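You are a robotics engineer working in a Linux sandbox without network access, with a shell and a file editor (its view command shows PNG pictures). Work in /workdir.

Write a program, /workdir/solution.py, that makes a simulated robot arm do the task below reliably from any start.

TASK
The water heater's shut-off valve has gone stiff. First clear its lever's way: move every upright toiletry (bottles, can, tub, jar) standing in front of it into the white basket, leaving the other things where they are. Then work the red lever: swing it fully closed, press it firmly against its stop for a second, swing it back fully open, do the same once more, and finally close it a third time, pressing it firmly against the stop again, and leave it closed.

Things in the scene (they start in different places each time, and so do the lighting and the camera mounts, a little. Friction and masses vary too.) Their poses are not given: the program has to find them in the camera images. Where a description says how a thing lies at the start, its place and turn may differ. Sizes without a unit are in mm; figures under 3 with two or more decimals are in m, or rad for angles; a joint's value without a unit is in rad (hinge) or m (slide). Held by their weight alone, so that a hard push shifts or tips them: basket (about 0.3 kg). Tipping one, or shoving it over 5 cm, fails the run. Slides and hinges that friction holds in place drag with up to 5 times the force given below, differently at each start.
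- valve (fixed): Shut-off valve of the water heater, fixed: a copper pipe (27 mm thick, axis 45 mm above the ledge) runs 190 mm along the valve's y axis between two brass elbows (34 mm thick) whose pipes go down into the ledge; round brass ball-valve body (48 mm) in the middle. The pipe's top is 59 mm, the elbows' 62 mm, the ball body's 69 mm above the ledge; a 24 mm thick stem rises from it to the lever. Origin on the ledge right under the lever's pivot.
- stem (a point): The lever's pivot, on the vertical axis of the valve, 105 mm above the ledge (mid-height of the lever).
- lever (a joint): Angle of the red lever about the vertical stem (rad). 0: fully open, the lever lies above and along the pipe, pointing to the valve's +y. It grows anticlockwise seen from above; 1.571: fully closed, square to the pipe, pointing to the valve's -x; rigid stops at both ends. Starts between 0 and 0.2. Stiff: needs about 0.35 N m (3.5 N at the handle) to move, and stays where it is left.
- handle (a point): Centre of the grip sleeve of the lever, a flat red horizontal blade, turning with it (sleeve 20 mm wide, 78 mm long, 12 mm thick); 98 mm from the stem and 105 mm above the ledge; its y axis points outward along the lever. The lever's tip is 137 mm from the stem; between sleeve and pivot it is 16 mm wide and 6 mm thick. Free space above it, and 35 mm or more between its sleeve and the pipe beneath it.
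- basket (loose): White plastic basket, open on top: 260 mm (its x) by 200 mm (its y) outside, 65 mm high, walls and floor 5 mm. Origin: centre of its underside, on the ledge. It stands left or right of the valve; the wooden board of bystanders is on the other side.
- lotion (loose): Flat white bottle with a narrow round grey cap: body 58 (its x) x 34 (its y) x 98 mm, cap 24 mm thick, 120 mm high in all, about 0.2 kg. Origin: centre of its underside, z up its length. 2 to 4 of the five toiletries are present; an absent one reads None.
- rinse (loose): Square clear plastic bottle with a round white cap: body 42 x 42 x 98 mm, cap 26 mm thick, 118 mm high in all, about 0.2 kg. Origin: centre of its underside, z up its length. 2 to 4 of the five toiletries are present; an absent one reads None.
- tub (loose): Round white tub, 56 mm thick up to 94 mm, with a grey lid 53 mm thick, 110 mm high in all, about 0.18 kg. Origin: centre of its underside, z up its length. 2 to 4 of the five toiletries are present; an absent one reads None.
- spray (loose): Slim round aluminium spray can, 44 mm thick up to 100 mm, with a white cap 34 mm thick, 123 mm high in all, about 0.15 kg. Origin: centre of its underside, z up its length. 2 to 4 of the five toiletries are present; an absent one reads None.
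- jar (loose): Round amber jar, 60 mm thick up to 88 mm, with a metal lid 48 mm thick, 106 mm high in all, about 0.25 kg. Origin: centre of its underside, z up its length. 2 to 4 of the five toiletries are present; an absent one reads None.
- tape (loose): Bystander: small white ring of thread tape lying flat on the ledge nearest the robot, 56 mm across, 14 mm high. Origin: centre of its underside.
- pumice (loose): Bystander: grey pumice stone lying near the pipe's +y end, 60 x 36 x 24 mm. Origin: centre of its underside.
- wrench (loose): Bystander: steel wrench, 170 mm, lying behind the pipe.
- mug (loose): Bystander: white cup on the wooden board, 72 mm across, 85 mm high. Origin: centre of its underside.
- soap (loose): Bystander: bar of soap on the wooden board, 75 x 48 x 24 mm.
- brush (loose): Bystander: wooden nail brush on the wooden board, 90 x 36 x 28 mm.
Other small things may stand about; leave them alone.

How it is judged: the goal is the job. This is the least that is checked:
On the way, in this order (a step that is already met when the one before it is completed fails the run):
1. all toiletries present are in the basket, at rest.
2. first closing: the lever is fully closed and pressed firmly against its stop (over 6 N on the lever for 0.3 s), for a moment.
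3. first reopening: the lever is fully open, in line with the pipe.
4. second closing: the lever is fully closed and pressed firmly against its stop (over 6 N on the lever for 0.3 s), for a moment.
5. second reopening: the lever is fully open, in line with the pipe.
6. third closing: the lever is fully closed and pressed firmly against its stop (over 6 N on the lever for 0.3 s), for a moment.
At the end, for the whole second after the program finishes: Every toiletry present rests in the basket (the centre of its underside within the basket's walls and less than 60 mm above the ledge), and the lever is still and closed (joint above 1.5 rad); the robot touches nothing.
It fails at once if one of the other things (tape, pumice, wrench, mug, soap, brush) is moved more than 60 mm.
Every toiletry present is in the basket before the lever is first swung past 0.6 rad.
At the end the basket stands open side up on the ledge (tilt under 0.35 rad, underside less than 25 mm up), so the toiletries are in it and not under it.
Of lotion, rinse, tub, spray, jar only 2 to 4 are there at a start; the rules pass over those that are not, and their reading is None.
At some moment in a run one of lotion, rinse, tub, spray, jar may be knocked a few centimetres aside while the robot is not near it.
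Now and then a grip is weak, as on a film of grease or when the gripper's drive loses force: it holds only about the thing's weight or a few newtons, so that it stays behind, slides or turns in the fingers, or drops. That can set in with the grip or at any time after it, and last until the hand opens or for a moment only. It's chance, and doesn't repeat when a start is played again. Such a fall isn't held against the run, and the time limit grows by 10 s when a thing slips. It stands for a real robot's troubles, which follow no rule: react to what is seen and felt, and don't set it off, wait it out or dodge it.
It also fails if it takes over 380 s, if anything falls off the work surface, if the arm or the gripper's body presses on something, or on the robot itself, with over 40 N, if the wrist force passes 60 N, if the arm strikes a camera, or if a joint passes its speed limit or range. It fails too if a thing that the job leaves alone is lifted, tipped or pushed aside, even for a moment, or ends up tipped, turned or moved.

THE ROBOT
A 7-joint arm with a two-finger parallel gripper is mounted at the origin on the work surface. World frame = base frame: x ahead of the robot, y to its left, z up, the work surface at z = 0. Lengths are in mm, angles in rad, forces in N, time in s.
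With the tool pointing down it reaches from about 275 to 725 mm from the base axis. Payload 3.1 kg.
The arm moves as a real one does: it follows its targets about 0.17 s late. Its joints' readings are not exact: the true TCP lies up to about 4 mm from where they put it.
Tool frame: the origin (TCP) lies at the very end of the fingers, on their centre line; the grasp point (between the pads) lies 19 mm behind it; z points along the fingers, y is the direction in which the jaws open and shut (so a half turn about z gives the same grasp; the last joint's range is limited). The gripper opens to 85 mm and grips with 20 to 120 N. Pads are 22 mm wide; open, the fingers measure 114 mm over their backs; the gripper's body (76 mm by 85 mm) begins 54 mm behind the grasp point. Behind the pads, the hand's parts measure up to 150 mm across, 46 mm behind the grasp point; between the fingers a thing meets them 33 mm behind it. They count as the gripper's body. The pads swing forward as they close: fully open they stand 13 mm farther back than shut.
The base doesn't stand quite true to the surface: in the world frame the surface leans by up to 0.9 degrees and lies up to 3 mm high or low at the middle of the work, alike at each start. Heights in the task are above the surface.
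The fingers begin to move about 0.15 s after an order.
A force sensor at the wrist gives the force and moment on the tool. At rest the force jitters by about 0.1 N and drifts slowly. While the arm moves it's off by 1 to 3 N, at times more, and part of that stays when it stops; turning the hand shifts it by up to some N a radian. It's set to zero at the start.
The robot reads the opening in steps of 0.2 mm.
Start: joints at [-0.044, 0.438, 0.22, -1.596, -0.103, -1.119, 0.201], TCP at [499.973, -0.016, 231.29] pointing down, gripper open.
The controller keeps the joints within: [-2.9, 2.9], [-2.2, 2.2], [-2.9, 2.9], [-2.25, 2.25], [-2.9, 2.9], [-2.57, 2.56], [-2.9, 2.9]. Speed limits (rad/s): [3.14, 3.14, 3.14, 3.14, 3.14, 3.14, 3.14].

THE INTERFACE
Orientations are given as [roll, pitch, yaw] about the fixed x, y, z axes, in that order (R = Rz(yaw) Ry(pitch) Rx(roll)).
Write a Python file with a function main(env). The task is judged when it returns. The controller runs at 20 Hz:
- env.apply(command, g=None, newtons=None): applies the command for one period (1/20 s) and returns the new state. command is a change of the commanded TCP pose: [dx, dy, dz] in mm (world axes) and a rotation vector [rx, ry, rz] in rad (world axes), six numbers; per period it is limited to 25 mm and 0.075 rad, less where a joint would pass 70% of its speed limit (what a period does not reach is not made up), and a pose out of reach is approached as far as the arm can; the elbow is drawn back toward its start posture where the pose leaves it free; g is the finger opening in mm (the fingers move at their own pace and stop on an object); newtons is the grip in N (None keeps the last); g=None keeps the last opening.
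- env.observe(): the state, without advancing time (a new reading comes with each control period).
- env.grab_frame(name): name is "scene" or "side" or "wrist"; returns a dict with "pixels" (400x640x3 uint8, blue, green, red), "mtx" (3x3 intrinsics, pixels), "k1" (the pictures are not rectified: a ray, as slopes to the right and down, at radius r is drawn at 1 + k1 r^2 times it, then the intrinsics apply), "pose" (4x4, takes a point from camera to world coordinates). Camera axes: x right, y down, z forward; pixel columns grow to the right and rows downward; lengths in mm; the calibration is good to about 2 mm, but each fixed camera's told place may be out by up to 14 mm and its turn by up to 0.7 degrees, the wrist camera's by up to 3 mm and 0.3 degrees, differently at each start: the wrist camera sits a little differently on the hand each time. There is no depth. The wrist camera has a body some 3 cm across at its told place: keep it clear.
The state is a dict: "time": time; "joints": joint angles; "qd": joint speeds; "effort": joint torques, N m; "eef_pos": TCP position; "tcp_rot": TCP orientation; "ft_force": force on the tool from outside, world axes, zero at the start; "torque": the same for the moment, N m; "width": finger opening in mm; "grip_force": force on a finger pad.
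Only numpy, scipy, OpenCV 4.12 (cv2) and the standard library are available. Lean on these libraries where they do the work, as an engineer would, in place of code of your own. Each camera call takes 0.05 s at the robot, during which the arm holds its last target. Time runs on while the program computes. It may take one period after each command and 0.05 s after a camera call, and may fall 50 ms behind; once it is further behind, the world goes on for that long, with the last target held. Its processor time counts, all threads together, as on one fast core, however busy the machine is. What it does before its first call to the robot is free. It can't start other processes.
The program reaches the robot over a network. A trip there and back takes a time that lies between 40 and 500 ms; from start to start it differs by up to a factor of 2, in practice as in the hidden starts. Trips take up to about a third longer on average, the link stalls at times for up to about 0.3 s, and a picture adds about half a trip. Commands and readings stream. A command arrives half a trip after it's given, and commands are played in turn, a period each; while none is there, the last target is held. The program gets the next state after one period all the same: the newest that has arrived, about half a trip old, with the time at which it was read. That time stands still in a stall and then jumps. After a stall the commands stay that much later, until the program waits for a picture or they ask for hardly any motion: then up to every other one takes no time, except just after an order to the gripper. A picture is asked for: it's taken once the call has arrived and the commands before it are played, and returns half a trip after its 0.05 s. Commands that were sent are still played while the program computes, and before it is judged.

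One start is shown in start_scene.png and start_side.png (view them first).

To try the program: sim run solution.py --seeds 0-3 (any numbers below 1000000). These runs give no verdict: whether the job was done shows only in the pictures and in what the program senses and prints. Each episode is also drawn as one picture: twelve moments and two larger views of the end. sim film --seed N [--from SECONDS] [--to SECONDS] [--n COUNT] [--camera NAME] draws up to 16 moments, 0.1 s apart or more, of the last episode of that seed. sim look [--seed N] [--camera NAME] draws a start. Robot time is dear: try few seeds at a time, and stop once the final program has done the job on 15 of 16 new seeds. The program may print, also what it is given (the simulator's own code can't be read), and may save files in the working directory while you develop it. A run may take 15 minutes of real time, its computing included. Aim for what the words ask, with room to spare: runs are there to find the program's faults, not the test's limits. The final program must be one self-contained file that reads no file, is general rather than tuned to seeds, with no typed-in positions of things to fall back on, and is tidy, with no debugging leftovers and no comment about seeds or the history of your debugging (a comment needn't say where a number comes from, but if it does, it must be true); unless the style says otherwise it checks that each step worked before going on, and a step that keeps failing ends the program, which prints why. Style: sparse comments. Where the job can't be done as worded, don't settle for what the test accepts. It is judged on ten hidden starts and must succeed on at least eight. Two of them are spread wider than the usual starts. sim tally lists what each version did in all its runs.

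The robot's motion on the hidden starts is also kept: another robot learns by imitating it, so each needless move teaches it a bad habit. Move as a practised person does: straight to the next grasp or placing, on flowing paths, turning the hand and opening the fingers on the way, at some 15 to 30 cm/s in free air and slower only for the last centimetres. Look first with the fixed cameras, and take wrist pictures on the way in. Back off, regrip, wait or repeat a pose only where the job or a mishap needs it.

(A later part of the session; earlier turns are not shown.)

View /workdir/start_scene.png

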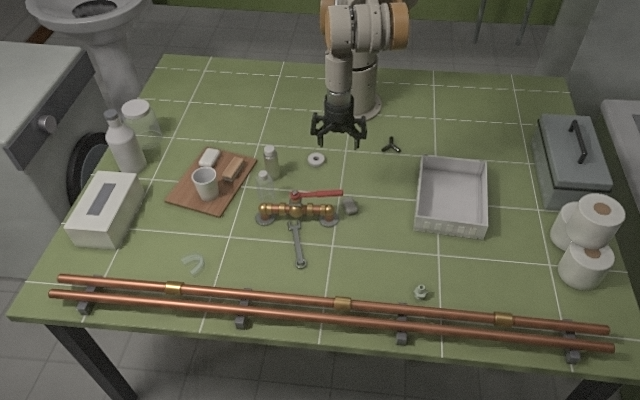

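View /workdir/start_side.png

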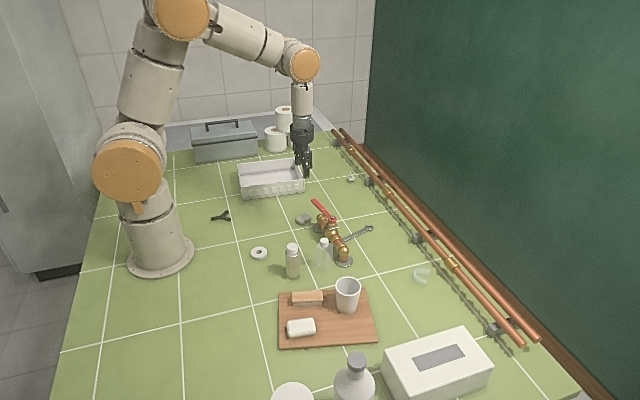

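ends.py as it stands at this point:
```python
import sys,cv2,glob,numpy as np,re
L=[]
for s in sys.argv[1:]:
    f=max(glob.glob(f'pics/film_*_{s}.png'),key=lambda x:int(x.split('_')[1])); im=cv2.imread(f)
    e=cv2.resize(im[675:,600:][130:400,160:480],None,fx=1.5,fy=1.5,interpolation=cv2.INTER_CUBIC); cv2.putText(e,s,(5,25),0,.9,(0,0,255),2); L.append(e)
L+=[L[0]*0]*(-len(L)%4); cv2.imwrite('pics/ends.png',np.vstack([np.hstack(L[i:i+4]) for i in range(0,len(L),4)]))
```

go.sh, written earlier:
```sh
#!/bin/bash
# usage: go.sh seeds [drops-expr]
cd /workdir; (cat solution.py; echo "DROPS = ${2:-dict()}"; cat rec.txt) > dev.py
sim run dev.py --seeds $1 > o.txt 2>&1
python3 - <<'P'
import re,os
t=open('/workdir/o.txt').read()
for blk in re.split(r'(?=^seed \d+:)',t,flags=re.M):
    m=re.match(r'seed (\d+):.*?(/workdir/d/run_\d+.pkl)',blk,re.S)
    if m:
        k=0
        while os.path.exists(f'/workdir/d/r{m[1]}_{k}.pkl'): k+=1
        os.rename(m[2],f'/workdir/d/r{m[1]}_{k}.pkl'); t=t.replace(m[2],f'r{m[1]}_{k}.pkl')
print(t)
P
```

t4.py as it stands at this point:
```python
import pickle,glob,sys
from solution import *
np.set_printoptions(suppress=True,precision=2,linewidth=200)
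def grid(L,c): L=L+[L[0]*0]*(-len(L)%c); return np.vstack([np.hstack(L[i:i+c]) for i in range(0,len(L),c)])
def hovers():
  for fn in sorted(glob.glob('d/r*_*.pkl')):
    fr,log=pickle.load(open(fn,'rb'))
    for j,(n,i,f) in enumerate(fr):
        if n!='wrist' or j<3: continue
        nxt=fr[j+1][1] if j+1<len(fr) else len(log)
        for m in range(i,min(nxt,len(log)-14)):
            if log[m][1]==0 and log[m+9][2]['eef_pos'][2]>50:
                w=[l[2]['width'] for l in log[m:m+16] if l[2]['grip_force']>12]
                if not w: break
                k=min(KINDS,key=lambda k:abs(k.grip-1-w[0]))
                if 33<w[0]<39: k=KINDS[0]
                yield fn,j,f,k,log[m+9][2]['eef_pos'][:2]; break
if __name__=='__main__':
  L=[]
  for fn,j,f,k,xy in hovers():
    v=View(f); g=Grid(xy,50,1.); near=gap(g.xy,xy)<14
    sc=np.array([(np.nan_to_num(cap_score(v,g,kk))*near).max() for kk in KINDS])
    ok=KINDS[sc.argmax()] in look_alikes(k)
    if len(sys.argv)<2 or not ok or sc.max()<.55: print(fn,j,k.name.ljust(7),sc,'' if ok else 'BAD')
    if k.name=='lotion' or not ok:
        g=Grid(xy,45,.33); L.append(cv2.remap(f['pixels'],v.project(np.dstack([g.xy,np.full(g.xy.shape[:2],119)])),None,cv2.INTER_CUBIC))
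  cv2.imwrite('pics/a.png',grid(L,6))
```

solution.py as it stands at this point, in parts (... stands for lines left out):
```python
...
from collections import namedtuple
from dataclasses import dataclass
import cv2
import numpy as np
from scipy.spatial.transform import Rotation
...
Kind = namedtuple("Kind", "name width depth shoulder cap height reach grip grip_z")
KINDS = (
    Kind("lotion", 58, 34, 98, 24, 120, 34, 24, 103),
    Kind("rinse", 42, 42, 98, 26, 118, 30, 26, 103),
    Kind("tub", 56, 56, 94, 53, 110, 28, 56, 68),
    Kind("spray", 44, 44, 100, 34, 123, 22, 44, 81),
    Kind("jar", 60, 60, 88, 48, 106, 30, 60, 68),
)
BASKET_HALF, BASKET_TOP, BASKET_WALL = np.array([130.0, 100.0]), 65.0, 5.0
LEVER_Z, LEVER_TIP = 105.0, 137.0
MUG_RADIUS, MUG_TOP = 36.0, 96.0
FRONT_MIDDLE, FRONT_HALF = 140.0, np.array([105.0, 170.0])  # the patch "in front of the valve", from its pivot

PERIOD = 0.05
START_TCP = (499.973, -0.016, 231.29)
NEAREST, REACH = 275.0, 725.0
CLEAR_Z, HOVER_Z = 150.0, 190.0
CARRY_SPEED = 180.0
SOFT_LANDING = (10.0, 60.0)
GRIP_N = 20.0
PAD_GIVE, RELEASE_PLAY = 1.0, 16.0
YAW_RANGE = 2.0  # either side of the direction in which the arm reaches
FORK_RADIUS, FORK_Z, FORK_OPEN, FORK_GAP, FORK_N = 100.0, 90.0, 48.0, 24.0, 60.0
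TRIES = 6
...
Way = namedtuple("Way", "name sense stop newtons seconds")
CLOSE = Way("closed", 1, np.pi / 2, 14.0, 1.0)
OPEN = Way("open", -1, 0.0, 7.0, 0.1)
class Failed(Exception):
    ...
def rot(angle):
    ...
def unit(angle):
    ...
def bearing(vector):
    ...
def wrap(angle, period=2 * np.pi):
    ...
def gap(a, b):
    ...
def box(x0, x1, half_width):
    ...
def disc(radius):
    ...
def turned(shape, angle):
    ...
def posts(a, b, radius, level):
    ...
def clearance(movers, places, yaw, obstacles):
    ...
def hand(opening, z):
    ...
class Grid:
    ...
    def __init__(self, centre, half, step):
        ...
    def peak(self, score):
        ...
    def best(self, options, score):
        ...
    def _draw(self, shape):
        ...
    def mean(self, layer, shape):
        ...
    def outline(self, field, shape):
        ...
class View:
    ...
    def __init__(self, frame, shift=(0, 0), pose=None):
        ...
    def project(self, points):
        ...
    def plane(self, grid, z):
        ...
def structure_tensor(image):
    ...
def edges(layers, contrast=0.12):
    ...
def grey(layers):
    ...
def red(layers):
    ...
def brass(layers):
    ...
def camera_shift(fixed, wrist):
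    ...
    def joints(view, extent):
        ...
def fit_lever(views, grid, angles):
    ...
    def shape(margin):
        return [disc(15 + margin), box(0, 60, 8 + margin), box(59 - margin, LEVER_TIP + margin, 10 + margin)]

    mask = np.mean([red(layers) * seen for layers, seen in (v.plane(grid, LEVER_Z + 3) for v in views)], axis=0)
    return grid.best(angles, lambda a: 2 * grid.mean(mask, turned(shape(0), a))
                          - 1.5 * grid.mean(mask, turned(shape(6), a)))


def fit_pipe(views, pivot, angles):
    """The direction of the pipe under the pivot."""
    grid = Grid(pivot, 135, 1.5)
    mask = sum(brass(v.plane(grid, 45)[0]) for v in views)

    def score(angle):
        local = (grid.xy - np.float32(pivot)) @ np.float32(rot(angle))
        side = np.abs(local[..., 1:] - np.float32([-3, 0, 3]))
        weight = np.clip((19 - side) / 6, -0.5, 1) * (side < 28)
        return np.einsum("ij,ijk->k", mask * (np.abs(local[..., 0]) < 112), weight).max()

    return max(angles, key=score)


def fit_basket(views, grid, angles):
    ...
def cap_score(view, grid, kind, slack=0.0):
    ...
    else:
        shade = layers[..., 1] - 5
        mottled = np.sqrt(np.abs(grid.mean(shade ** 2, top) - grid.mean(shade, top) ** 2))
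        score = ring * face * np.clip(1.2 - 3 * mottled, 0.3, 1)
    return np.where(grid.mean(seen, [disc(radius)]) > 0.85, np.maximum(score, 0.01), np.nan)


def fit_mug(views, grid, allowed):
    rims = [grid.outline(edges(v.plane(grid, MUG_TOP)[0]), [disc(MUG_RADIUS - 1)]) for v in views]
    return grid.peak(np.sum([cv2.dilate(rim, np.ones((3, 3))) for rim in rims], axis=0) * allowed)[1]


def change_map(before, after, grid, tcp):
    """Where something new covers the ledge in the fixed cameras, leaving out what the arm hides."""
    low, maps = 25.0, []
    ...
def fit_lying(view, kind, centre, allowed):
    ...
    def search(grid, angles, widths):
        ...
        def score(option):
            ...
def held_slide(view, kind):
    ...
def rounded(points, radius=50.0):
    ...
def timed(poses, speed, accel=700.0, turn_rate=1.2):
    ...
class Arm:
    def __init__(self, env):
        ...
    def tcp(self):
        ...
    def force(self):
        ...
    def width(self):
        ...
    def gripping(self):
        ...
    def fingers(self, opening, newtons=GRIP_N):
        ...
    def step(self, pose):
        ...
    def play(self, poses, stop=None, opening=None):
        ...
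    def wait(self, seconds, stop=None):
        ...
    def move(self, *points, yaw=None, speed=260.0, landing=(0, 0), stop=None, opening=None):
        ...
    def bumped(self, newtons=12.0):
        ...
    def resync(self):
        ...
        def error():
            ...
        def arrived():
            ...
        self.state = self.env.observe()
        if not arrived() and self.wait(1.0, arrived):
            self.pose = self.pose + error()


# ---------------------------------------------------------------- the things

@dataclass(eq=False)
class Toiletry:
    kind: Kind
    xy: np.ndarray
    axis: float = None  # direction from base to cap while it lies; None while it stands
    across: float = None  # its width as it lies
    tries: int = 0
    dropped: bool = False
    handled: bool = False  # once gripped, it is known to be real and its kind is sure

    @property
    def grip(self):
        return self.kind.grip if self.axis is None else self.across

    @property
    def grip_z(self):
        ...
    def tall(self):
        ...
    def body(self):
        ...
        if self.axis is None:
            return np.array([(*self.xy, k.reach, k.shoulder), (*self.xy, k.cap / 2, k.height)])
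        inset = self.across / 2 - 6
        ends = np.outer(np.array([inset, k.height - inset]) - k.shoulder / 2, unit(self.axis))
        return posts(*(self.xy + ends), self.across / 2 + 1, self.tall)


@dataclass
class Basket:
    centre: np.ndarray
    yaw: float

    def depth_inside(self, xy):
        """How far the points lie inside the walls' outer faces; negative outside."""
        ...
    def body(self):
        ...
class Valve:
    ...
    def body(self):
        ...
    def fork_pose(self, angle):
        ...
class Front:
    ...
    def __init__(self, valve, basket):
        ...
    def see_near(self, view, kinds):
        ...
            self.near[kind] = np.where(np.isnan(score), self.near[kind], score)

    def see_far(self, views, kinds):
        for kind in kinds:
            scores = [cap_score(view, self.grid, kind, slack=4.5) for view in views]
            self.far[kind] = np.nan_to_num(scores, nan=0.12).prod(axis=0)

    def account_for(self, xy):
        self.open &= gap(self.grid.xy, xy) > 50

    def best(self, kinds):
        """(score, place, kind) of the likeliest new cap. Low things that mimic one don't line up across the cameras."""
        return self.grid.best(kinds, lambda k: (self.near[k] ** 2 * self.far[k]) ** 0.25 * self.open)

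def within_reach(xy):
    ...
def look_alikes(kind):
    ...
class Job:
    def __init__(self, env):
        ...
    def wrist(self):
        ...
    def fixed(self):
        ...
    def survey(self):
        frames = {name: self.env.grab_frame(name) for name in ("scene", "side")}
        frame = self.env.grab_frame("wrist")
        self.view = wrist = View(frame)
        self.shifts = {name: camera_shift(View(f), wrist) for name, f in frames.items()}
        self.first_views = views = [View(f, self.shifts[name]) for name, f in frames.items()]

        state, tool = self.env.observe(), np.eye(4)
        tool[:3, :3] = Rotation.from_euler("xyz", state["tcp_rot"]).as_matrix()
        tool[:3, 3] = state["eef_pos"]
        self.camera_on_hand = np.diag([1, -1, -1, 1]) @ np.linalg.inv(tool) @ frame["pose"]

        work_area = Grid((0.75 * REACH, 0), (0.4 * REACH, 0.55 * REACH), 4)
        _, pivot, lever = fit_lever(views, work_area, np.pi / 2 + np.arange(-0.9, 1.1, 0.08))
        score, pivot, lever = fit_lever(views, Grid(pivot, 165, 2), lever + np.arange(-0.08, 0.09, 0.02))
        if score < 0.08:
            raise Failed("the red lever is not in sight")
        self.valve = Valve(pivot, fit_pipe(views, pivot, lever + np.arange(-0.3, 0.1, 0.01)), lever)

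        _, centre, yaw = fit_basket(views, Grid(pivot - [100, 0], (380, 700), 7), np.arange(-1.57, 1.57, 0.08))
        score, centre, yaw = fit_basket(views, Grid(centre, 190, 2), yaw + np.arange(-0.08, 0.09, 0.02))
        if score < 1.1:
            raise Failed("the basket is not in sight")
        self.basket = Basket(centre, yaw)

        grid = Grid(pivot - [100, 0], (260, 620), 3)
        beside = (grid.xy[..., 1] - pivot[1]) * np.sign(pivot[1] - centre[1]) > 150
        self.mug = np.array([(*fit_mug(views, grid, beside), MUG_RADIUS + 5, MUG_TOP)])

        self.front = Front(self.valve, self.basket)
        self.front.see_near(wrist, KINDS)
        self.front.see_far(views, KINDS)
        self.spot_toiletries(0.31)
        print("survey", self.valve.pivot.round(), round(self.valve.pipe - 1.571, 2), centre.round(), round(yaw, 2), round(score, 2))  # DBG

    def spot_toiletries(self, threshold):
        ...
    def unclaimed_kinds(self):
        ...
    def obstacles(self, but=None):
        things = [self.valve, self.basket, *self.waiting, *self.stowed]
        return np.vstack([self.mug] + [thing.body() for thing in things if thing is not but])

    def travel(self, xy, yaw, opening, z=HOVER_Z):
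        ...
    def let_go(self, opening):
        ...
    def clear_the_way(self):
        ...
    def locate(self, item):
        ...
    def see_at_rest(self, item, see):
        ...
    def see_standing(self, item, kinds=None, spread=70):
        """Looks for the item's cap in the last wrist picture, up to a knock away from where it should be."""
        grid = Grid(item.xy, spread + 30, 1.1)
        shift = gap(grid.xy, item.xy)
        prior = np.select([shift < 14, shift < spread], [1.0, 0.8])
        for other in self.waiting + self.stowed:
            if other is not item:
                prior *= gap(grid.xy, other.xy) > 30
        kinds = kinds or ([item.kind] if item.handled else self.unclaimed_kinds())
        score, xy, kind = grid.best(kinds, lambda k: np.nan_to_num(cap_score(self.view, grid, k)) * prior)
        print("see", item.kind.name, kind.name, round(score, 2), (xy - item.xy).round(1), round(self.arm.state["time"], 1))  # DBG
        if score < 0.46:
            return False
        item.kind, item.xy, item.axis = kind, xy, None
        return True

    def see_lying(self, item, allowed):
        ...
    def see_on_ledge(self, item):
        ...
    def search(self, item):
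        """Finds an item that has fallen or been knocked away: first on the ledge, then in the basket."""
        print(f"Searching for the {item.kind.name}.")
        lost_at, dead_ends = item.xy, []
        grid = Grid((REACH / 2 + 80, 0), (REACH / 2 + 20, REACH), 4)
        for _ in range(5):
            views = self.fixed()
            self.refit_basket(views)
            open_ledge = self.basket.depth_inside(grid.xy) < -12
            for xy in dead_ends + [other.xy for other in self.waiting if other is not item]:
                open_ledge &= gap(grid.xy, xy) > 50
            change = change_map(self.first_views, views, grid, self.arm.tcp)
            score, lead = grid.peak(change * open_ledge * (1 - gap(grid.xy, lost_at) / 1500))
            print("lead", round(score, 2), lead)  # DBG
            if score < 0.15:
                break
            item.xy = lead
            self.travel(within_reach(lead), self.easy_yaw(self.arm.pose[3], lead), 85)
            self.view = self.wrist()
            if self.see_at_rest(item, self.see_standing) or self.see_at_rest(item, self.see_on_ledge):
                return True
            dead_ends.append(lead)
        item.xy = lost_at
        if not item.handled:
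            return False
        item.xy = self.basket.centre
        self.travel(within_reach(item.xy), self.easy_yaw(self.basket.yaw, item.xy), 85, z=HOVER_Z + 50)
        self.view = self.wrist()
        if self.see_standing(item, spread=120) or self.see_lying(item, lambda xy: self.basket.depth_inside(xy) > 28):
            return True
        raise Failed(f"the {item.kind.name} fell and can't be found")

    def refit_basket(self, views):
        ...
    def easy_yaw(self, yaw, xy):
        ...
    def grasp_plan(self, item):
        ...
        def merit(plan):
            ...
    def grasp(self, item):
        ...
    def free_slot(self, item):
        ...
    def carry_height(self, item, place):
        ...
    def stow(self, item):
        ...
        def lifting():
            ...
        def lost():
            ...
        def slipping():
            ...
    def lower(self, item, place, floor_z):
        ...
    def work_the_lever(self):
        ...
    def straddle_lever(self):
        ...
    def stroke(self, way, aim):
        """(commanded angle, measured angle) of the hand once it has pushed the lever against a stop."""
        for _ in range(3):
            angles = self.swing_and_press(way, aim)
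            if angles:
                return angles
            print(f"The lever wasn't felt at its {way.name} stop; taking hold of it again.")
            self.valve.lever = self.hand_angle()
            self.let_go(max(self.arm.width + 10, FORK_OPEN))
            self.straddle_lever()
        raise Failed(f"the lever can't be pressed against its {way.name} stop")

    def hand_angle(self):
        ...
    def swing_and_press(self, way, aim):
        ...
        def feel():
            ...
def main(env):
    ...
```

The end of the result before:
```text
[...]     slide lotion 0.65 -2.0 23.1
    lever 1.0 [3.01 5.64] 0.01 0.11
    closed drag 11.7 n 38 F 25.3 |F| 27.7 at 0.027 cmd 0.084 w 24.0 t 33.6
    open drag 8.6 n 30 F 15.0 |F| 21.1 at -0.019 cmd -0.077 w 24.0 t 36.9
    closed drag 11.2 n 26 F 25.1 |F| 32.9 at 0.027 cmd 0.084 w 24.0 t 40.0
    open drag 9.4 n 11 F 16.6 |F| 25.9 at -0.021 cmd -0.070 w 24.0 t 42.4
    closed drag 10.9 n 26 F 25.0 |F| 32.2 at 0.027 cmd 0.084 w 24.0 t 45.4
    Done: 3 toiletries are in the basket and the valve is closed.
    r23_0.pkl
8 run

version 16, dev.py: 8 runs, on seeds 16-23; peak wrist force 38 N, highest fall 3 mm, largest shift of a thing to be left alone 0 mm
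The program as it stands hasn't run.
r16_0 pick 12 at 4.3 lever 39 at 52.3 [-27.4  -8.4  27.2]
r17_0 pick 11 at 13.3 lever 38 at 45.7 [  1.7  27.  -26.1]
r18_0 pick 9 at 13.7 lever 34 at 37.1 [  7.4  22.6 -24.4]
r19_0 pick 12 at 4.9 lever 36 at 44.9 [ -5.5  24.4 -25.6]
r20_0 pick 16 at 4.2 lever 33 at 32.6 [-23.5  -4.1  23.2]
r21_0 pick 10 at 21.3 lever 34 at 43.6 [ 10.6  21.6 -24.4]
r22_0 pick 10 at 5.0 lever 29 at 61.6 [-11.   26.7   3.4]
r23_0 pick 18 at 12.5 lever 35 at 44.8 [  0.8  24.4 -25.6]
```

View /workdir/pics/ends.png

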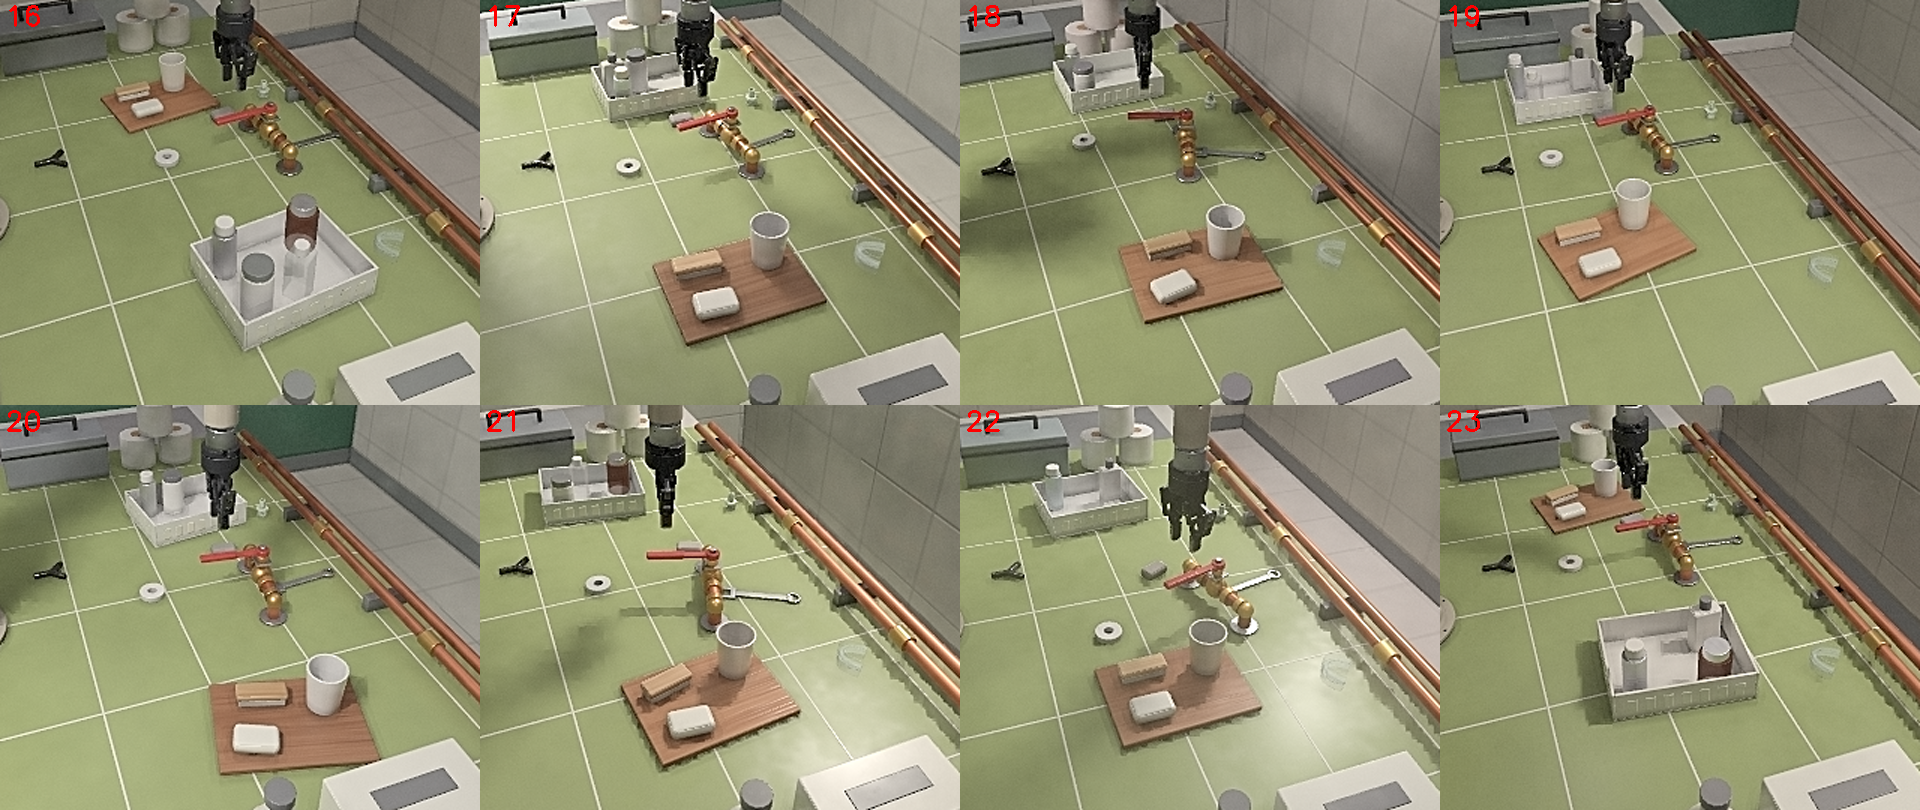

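```bash
cd /workdir; python3 - <<'E'
s=open('solution.py').read()
def rep(a,b):
    global s
    assert s.count(a)==1,a
    s=s.replace(a,b)
rep('''        beside = (grid.xy[..., 1] - pivot[1]) * np.sign(pivot[1] - centre[1]) > 150
        self.mug = np.array([(*fit_mug(views, grid, beside), MUG_RADIUS + 5, MUG_TOP)])

        self.front = Front(self.valve, self.basket)
''','''        away_from_basket = np.sign((pivot - centre) @ unit(self.valve.pipe)) * unit(self.valve.pipe)
        self.mug = fit_mug(views, grid, (grid.xy - pivot) @ away_from_basket > 135)

        self.front = Front(self.valve, self.basket)
        self.front.account_for(self.mug, MUG_RADIUS + 28)
''')
rep("np.vstack([self.mug] + [thing","np.vstack([(*self.mug, MUG_RADIUS + 5, MUG_TOP)] + [thing")
rep('''    def account_for(self, xy):
        self.open &= gap(self.grid.xy, xy) > 50''','''    def account_for(self, xy, radius=50):
        self.open &= gap(self.grid.xy, xy) > radius''')
rep("prior = np.select([shift < 14, shift < spread], [1.0, 0.8])","prior = np.select([shift < 14, shift < spread], [1.0, 0.8]) * (gap(grid.xy, self.mug) > MUG_RADIUS + 18)")
rep('''            open_ledge = self.basket.depth_inside(grid.xy) < -12
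''','''            open_ledge = self.basket.depth_inside(grid.xy) < -12
            if not item.handled:
                open_ledge &= gap(grid.xy, lost_at) < 180
''')
rep("if score < 0.15:\n","if score < 0.2:\n")
open('solution.py','w').write(s)
E
cat > t8.py <<'E'
from t4 import *
import io,contextlib
class Env:
    def __init__(s,fr,log): s.fr=iter(fr); s.log=log
    def observe(s): return s.log[0][2]
    def grab_frame(s,n): return next(s.fr)[2]
L=[]
for fn in sorted(glob.glob('d/r*_*.pkl')):
    fr,log=pickle.load(open(fn,'rb'))
    if not any(l[1]==24 for l in log) or 'r1_0' in fn: continue
    o=io.StringIO()
    with contextlib.redirect_stdout(o): j=Job(Env(fr,log))
    sp=[l.split()[2] for l in o.getvalue().splitlines() if l.startswith('spot')]
    v=j.valve; F=[View(f,j.shifts[n]) for n,i,f in fr if n!='wrist'][-2:]
    A=v.lever+np.arange(-.3,.15,.01)
    w=View(fr[-1][2]); _,p,a=fit_lever([w],Grid(v.pivot+50*unit(v.lever),130,1.),v.lever+np.arange(-.1,.11,.01))
    i0=next(i for i,l in enumerate(log) if l[1]==24); th=np.unwrap([bearing(l[2]['eef_pos'][:2]-p) for l in log[i0:-30]])
    k=np.argmax(th>th.max()-.01); true=(th.max()-np.pi/2+th[k:].min())/2
    g=Grid(v.pivot-[100,0],(260,620),3); m=sum(cv2.dilate(g.outline(edges(x.plane(g,96)[0]),[disc(35)]),np.ones((3,3))) for x in j.first_views); side=np.sign((v.pivot-j.basket.centre)@unit(v.pipe))*unit(v.pipe); m*=(g.xy-v.pivot)@side>135
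    print(fn[2:-4].ljust(6),np.array([v.pipe,fit_pipe(F,v.pivot,A),fit_pipe(F[:1],v.pivot,A),fit_pipe(F[1:],v.pivot,A),fit_pipe(F,p,A)])-true,'mug %.2f %.2f'%(m.max(),(m*(gap(g.xy,j.mug)>30)).max()),((j.mug-v.pivot)@rot(v.pipe-1.571)).round(),len(j.waiting),sp)
E
python3 t8.py
```

```text
r0_2   [-0.03  0.01 -0.02 -0.01  0.01] mug 0.77 0.56 [-86. 328.] 4 ['0.69', '0.69', '0.68', '0.67', '0.13']
r10_0  [-0.03 -0.03 -0.03 -0.04 -0.05] mug 0.85 0.59 [-254.  554.] 3 ['0.72', '0.53', '0.49', '0.26']
r11_0  [-0.01 -0.01  0.01 -0.02 -0.01] mug 1.42 0.60 [ -11. -237.] 2 ['0.64', '0.49', '0.29']
r12_0  [-0.01 -0.01 -0.01 -0.02 -0.01] mug 0.87 0.72 [-44. 339.] 4 ['0.65', '0.61', '0.48', '0.41', '0.22']
r14_0  [ 0.01 -0.    0.02 -0.02 -0.  ] mug 1.43 0.57 [ -72. -315.] 4 ['0.64', '0.6', '0.55', '0.54', '0.1']
r15_0  [-0.04 -0.03 -0.03 -0.04 -0.04] mug 1.41 0.62 [ -11. -230.] 2 ['0.77', '0.62', '0.18']
r16_0  [-0.07 -0.04 -0.01 -0.07 -0.04] mug 0.72 0.69 [-168.  222.] 4 ['0.66', '0.56', '0.55', '0.51', '0.13']
r17_0  [ 0.01  0.    0.02 -0.04  0.  ] mug 1.25 0.74 [-131. -353.] 3 ['0.68', '0.65', '0.48', '0.16']
r18_0  [-0.01 -0.01 -0.   -0.02 -0.02] mug 1.39 0.58 [  54. -346.] 2 ['0.77', '0.59', '0.21']
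r19_0  [-0.02 -0.01 -0.   -0.04 -0.02] mug 1.04 0.61 [-157. -249.] 3 ['0.69', '0.57', '0.55', '0.16']
r1_1   [-0.03 -0.04 -0.03 -0.06 -0.04] mug 1.22 0.67 [-67. 353.] 3 ['0.66', '0.52', '0.49', '0.24']
r20_0  [ 0.01  0.01 -0.    0.01 -0.  ] mug 1.33 0.67 [   7. -349.] 2 ['0.67', '0.56', '0.17']
r21_0  [-0.01 -0.01  0.   -0.03 -0.01] mug 1.29 0.66 [  21. -239.] 3 ['0.62', '0.58', '0.54', '0.17']
r22_0  [-0.01 -0.01 -0.01 -0.02 -0.01] mug 1.36 0.62 [-148. -152.] 2 ['0.59', '0.42', '0.24']
r23_0  [-0.   -0.02  0.01 -0.04 -0.02] mug 0.98 0.64 [-75. 335.] 3 ['0.65', '0.64', '0.48', '0.17']
r2_1   [-0.03 -0.02 -0.02  0.04 -0.02] mug 0.77 0.59 [-159.  389.] 3 ['0.69', '0.65', '0.61', '0.18']
r3_2   [ 0.    0.01 -0.01  0.05  0.  ] mug 1.17 0.66 [ 33. 360.] 2 ['0.7', '0.42', '0.16']
r4_1   [-0.02 -0.01 -0.04 -0.01 -0.01] mug 0.80 0.59 [-118.  398.] 3 ['0.69', '0.64', '0.43', '0.26']
r5_0   [0.02 0.01 0.02 0.14 0.03] mug 1.41 0.66 [-144. -282.] 2 ['0.74', '0.43', '0.15']
r7_0   [-0.04 -0.03 -0.02 -0.07 -0.04] mug 0.92 0.67 [-210.  379.] 3 ['0.64', '0.64', '0.63', '0.15']
r8_0   [-0.02 -0.01 -0.02 -0.01 -0.01] mug 1.38 0.67 [ -10. -263.] 2 ['0.65', '0.51', '0.15']
r9_1   [0.   0.01 0.02 0.01 0.01] mug 1.49 0.54 [-140. -380.] 4 ['0.73', '0.67', '0.61', '0.45', '0.09']
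```

```bash
cd /workdir; python3 - <<'E'
s=open('solution.py').read()
def rep(a,b):
    global s
    assert s.count(a)==1,a
    s=s.replace(a,b)
rep("def fit_pipe(views, pivot, angles):","def fit_pipe(view, pivot, angles):")
rep("mask = sum(brass(v.plane(grid, 45)[0]) for v in views)","mask = brass(view.plane(grid, PIPE_Z)[0])")
rep("fit_pipe(views, pivot, lever +","fit_pipe(views[0], pivot, lever +")
rep("LEVER_Z, LEVER_TIP = 105.0, 137.0","PIPE_Z, LEVER_Z, LEVER_TIP = 45.0, 105.0, 137.0")
rep('''def fit_mug(views, grid, allowed):
''','''def fit_mug(views, grid, allowed):
    """(score, centre) of the mug's rim."""
''')
rep("axis=0) * allowed)[1]","axis=0) * allowed)")
rep('''        self.mug = fit_mug(views, grid, (grid.xy - pivot) @ away_from_basket > 135)

        self.front = Front(self.valve, self.basket)
        self.front.account_for(self.mug, MUG_RADIUS + 28)
''','''        score, mug = fit_mug(views, grid, (grid.xy - pivot) @ away_from_basket > 130)
        self.bystanders = [Mug(mug)] if score > 0.82 else []

        self.front = Front(self.valve, self.basket)
        for thing in self.bystanders:
            self.front.account_for(thing.xy, MUG_RADIUS + 25)
''')
rep('''        things = [self.valve, self.basket, *self.waiting, *self.stowed]
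        return np.vstack([(*self.mug, MUG_RADIUS + 5, MUG_TOP)] + [thing''','''        things = [self.valve, self.basket, *self.bystanders, *self.waiting, *self.stowed]
        return np.vstack([thing''')
rep(''' * (gap(grid.xy, self.mug) > MUG_RADIUS + 18)
        for other in self.waiting + self.stowed:
            if other is not item:
                prior *= gap(grid.xy, other.xy) > 30''','''
        for other in self.bystanders + self.waiting + self.stowed:
            if other is not item:
                prior *= gap(grid.xy, other.xy) > (MUG_RADIUS + 18 if other in self.bystanders else 30)''')
rep('''@dataclass
class Basket:''','''@dataclass(eq=False)
class Mug:
    xy: np.ndarray

    def body(self):
        return np.array([(*self.xy, MUG_RADIUS + 5, MUG_TOP)])


@dataclass
class Basket:''')
rep("np.array([105.0, 170.0])","np.array([105.0, 150.0])")
rep('''FORK_OPEN))
            self.straddle_lever()''','''FORK_OPEN))
            self.arm.wait(0.5)
            self.straddle_lever()''')
open('solution.py','w').write(s)
r=open('rec.txt').read()
r=r.replace("            if s.hold:\n","""            if s.last == 24:
                s.lv = getattr(s, 'lv', 0) + 1
                if DROPS.get('lever') == s.lv: g = 80; print('inject pry')
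            if s.hold:
""")
open('rec.txt','w').write(r)
E
(./go.sh 22 '{1:40,"lever":22}'; ./go.sh 17 '{1:41,3:52,"lever":95}';  ./go.sh 19 '{1:38,3:42}'; ./go.sh 23 '{1:33,3:48}') > o1.txt; grep -v -e 'spot.* 0\.[012]' -e '    slot' -e drawn o1.txt; sim tally | tail -5; python3 ends.py 22 17 19 23
```

View /workdir/pics/ends.png

```text
seed 22: ran (56.43 s, 1.41 s of it while the program computed)
  peaks (forces smoothed over 0.04 s; joint_speed as a share of its limit): {'wrist_N': 29.45, 'joint_speed': 0.4}
  printed:
    spot spray 0.59 [529.  -30.9]
    spot lotion 0.42 [440.5 -45.9]
    survey [642. -84.] 0.3 [463. 385.] 0.11 1.36
    see spray spray 0.64 [ 0.  -1.1] 2.5
    see lotion lotion 0.74 [ 0.  -1.1] 2.5
    grip spray 43.1 21.1 [-0.6 -0.2  3.6] [ 1.  -0.1  1. ]
    inject drop
    slip 6.9 [463. 162. 177.] 33.1 0.0 lift False
    The grip on the spray gave way.
    see spray spray 0.59 [ 25.3 -45.1] 8.1
    see spray spray 0.71 [0. 0.] 8.1
    grip spray 43.1 21.0 [ 0.1 -0.6  3.8] [ 0.8 -0.4  0.9]
    slide spray 0.8 4.0 43.1
    see lotion lotion 0.58 [-2.2  0. ] 17.5
    grip lotion 22.8 21.5 [-0.8  0.5  5. ] [ 0.5 -0.5  0.7]
    slip 20.2 [436. -46. 130.] 10.0 0.0 lift False
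    The grip on the lotion gave way.
    see lotion lotion 0.58 [-3.3  0. ] 20.9
    see lotion lotion 0.58 [1.1 1.1] 20.9
    grip lotion 22.8 21.4 [-0.8 -0.8  5.2] [ 0.6 -0.3  0.9]
    slide lotion 0.58 4.0 22.8
    lever 0.99 [-5.55 -0.57] -0.03 0.05
    inject pry
    The lever wasn't felt at its closed stop; taking hold of it again.
    lever 0.97 [-1.29  0.9 ] 0.4 1.283
    closed drag 0.0 n 41 F 14.8 |F| 18.1 at 0.027 cmd 0.069 w 24.0 t 40.7
    open drag 10.1 n 33 F 15.5 |F| 19.8 at -0.015 cmd -0.089 w 24.0 t 44.1
    closed drag 9.8 n 39 F 25.5 |F| 25.9 at 0.025 cmd 0.106 w 24.0 t 47.9
    open drag 10.0 n 18 F 15.8 |F| 20.9 at -0.014 cmd -0.084 w 24.0 t 50.5
    closed drag 9.6 n 29 F 25.3 |F| 25.4 at 0.025 cmd 0.104 w 24.0 t 53.8
    Done: 2 toiletries are in the basket and the valve is closed.
    r22_1.pkl
1 run

seed 17: ran (95.77 s, 6.03 s of it while the program computed)
  peaks (forces smoothed over 0.04 s; joint_speed as a share of its limit): {'wrist_N': 37.24, 'joint_speed': 0.4}
  printed:
    spot tub 0.67 [594.5 -44.6]
    spot spray 0.65 [507.5 -59.6]
    spot lotion 0.49 [473.  123.4]
    survey [656.  60.] 0.18 [539. 382.] 0.05 1.25
    see lotion lotion 0.72 [0. 0.] 2.7
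    grip lotion 22.8 21.4 [-0.5  0.1  3.9] [ 0.4 -0.2  0.7]
    inject drop
    slip 6.8 [468. 334. 199.] 12.8 0.0 lift False
    The grip on the lotion gave way.
    see lotion lotion 0.22 [-19.8 -12.1] 7.8
    Searching for the lotion.
    basket [0. 0.] 2.7755575615628914e-17
    lead 0.88 [538.5 180. ]
    see lotion lotion 0.44 [42.9 33. ] 10.2
    lying lotion (0.7254071831703186, array([517.2, 167.5]), np.float64(5.07), 34)
    lying lotion (0.7238645553588867, array([517.2, 167.5]), np.float64(5.07), 34)
    grip lotion 34.0 20.5 [-0.1 -0.5  1.6] [0.4 0.1 0.2]
    see tub tub 0.84 [-1.1 -1.1] 28.6
    see spray spray 0.18 [13.2  3.3] 28.6
    grip tub 55.2 23.3 [-0.5  0.2 11.6] [ 0.7 -0.6  1. ]
    inject drop
    slip 33.4 [596. 212. 218.] 45.4 0.0 lift False
    The grip on the tub gave way.
    see tub tub 0.08 [9.9 8.8] 34.4
    Searching for the tub.
    basket [ 0. -2.] 2.7755575615628914e-17
    lead 0.89 [510.5  72. ]
    see tub tub 0.13 [-11.   -6.6] 36.7
    lying tub (0.7074731588363647, array([497.1,  64.4]), np.float64(2.89), 56)
    lying tub (0.6891646981239319, array([497.5,  64.3]), np.float64(2.89), 56)
    see spray spray 0.73 [ 0.  -1.1] 36.7
    grip tub 55.2 22.5 [-0.3  1.   8.8] [0.4 0.1 0.3]
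    slip 43.7 [498.  64.  12.] 55.7 6.4 lift True
    The grip on the tub gave way.
    see tub tub 0.14 [27.5  2.2] 45.4
    Searching for the tub.
    basket [0. 2.] 2.7755575615628914e-17
    lead 1.0 [498.5  64. ]
    see tub tub 0.14 [27.5  1.1] 46.8
    lying tub (0.6996546983718872, array([501.5,  63.9]), np.float64(2.89), 56)
    lying tub (0.6921377182006836, array([500.7,  63.8]), np.float64(2.8600000000000003), 56)
    see spray spray 0.75 [0.  1.1] 46.8
    grip tub 55.5 22.4 [-0.7  1.2 11.3] [ 0.2 -0.2  0.3]
    see spray spray 0.71 [ 0.  -1.1] 63.9
    grip spray 43.1 21.0 [ 0.1 -0.7  3. ] [ 0.8 -0.4  0.9]
    slide spray 0.81 2.0 43.1
    lever 1.0 [ 1.09 -0.21] 0.01 0.05
    closed drag 10.2 n 34 F 24.6 |F| 30.2 at -0.027 cmd 0.067 w 24.0 t 77.9
    inject pry
    The lever wasn't felt at its open stop; taking hold of it again.
    lever 0.96 [0.85 0.32] -0.3 0.118
    open drag 10.2 n 20 F 16.8 |F| 20.3 at -0.020 cmd -0.097 w 24.0 t 84.4
    closed drag 10.5 n 27 F 25.2 |F| 35.5 at -0.025 cmd 0.066 w 24.0 t 87.6
    open drag 10.7 n 14 F 17.0 |F| 22.7 at -0.021 cmd -0.082 w 24.0 t 90.0
    closed drag 10.6 n 27 F 25.6 |F| 35.5 at -0.025 cmd 0.069 w 24.0 t 93.2
    Done: 3 toiletries are in the basket and the valve is closed.
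    r17_1.pkl
1 run

seed 19: ran (56.16 s, 1.21 s of it while the program computed)
  peaks (forces smoothed over 0.04 s; joint_speed as a share of its limit): {'wrist_N': 36.08, 'joint_speed': 0.39}
  printed:
    spot rinse 0.69 [431.3  28.3]
    spot spray 0.57 [429.8 122.8]
    spot lotion 0.54 [515.3  43.3]
    survey [586. 148.] 0.17 [414. 450.] 0.01 1.04
    see spray spray 0.84 [-2.2  1.1] 2.6
    see rinse rinse 0.9 [-1.1  3.3] 2.6
    see lotion lotion 0.71 [-2.2  2.2] 2.6
    grip spray 43.1 20.9 [-0.4  0.4  6. ] [0.8 0.2 1. ]
    inject drop
    slip 6.6 [380. 309. 177.] 33.1 0.0 lift False
    The grip on the spray gave way.
    see spray spray 0.66 [ 13.2 -46.2] 7.5
    see spray spray 0.82 [0. 0.] 7.5
    grip spray 43.1 21.0 [ 0.2 -0.5  5.4] [0.9 0.1 1. ]
    slide spray 0.79 4.0 43.1
    see lotion lotion 0.64 [ 2.2 -2.2] 16.0
    see rinse rinse 0.13 [ 2.2 -1.1] 16.0
    grip lotion 22.8 21.4 [-0.6 -0.6  4.4] [ 0.6 -0.9  0.8]
    inject drop
    slip 20.1 [499. 273. 200.] 12.8 0.0 lift False
    The grip on the lotion gave way.
    see lotion lotion 0.53 [  5.5 -45.1] 21.0
    see lotion lotion 0.69 [0. 0.] 21.0
    grip lotion 23.1 21.3 [ 0.3 -1.2  4.7] [ 1.2 -1.3  1. ]
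    slide lotion 0.57 2.0 23.1
    see rinse rinse 0.84 [ 0.  -3.3] 29.2
    grip rinse 24.9 20.4 [-0.7 -1.   4.8] [ 0.5 -0.2  0.8]
    slide rinse 0.76 4.0 24.9
    lever 0.98 [-0.97 -0.64] 0.01 -0.0
    closed drag 10.4 n 30 F 24.5 |F| 31.8 at -0.004 cmd 0.060 w 24.0 t 42.7
    open drag 9.6 n 13 F 16.2 |F| 22.0 at 0.003 cmd -0.052 w 24.0 t 45.1
    closed drag 9.6 n 27 F 23.8 |F| 33.5 at -0.004 cmd 0.059 w 24.0 t 48.2
    open drag 10.0 n 12 F 16.3 |F| 21.9 at 0.003 cmd -0.053 w 24.0 t 50.5
    closed drag 9.4 n 27 F 23.7 |F| 32.9 at -0.004 cmd 0.058 w 24.0 t 53.6
    Done: 3 toiletries are in the basket and the valve is closed.
    r19_1.pkl
1 run

seed 23: ran (65.88 s, 2.29 s of it while the program computed)
  peaks (forces smoothed over 0.04 s; joint_speed as a share of its limit): {'wrist_N': 34.83, 'joint_speed': 0.48}
  printed:
    spot spray 0.65 [431.3 163.3]
    spot jar 0.64 [447.8 -19.7]
    spot lotion 0.48 [527.3 155.8]
    survey [612.  70.] 0.03 [ 496. -278.] -0.09 0.98
    see jar jar 0.88 [0. 0.] 2.0
    grip jar 58.9 22.2 [ 0.3 -0.   3.9] [0.8 0.  1. ]
    inject drop
    slip 5.6 [ 509. -177.  164.] 46.6 0.0 lift False
    The grip on the jar gave way.
    see jar jar 0.69 [-12.1  64.9] 6.5
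    see jar jar 0.87 [0. 0.] 6.5
    grip jar 58.9 23.3 [ 0.2  1.7 12.5] [-0.2 -0.8  0.9]
    slide jar 0.8 2.0 58.9
    see spray spray 0.61 [0.  2.2] 15.1
    see lotion lotion 0.7 [ 1.1 -1.1] 15.1
    grip spray 43.1 21.1 [0.1 0.7 5.4] [ 0.5 -0.4  0.7]
    inject drop
    slip 19.4 [ 418. -135.  178.] 30.5 0.0 lift False
    The grip on the spray gave way.
    see spray spray 0.2 [ -8.8 -40.7] 20.3
    Searching for the spray.
    basket [ 0. -6.] 2.7755575615628914e-17
    lead 0.94 [490.5 -80. ]
    see spray spray 0.24 [ 0.  13.2] 21.9
    lying spray (0.7492685317993164, array([500.5, -80.1]), np.float64(0.03), 44)
    lying spray (0.7282607555389404, array([500.5, -80.2]), np.float64(0.06), 44)
    grip spray 43.3 21.4 [ 0.3 -0.   0.9] [0.3 0.  0.2]
    see lotion lotion 0.59 [-2.2  0. ] 38.1
    grip lotion 23.1 21.8 [-0.8  1.1  5.5] [ 0.7 -0.   0.9]
    slide lotion 0.62 0.0 23.1
    lever 1.0 [3.01 5.64] 0.01 0.1
    closed drag 10.7 n 35 F 24.3 |F| 28.1 at 0.017 cmd 0.073 w 24.0 t 51.7
    open drag 9.9 n 30 F 15.8 |F| 21.1 at -0.029 cmd -0.088 w 24.0 t 54.9
    closed drag 10.4 n 25 F 24.6 |F| 32.6 at 0.017 cmd 0.073 w 24.0 t 58.0
    open drag 10.5 n 11 F 17.4 |F| 25.6 at -0.031 cmd -0.080 w 24.0 t 60.3
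    closed drag 11.2 n 26 F 25.1 |F| 33.1 at 0.017 cmd 0.077 w 24.0 t 63.4
    Done: 3 toiletries are in the basket and the valve is closed.
    r23_1.pkl
1 run

version 17, dev.py: 1 runs, on seeds 22; peak wrist force 29 N, highest fall 66 mm, largest shift of a thing to be left alone 0 mm
version 18, dev.py: 1 runs, on seeds 17; peak wrist force 37 N, highest fall 56 mm, largest shift of a thing to be left alone 16 mm
version 19, dev.py: 1 runs, on seeds 19; peak wrist force 36 N, highest fall 76 mm, largest shift of a thing to be left alone 0 mm
version 20, dev.py: 1 runs, on seeds 23; peak wrist force 35 N, highest fall 75 mm, largest shift of a thing to be left alone 0 mm
The program as it stands hasn't run.
```

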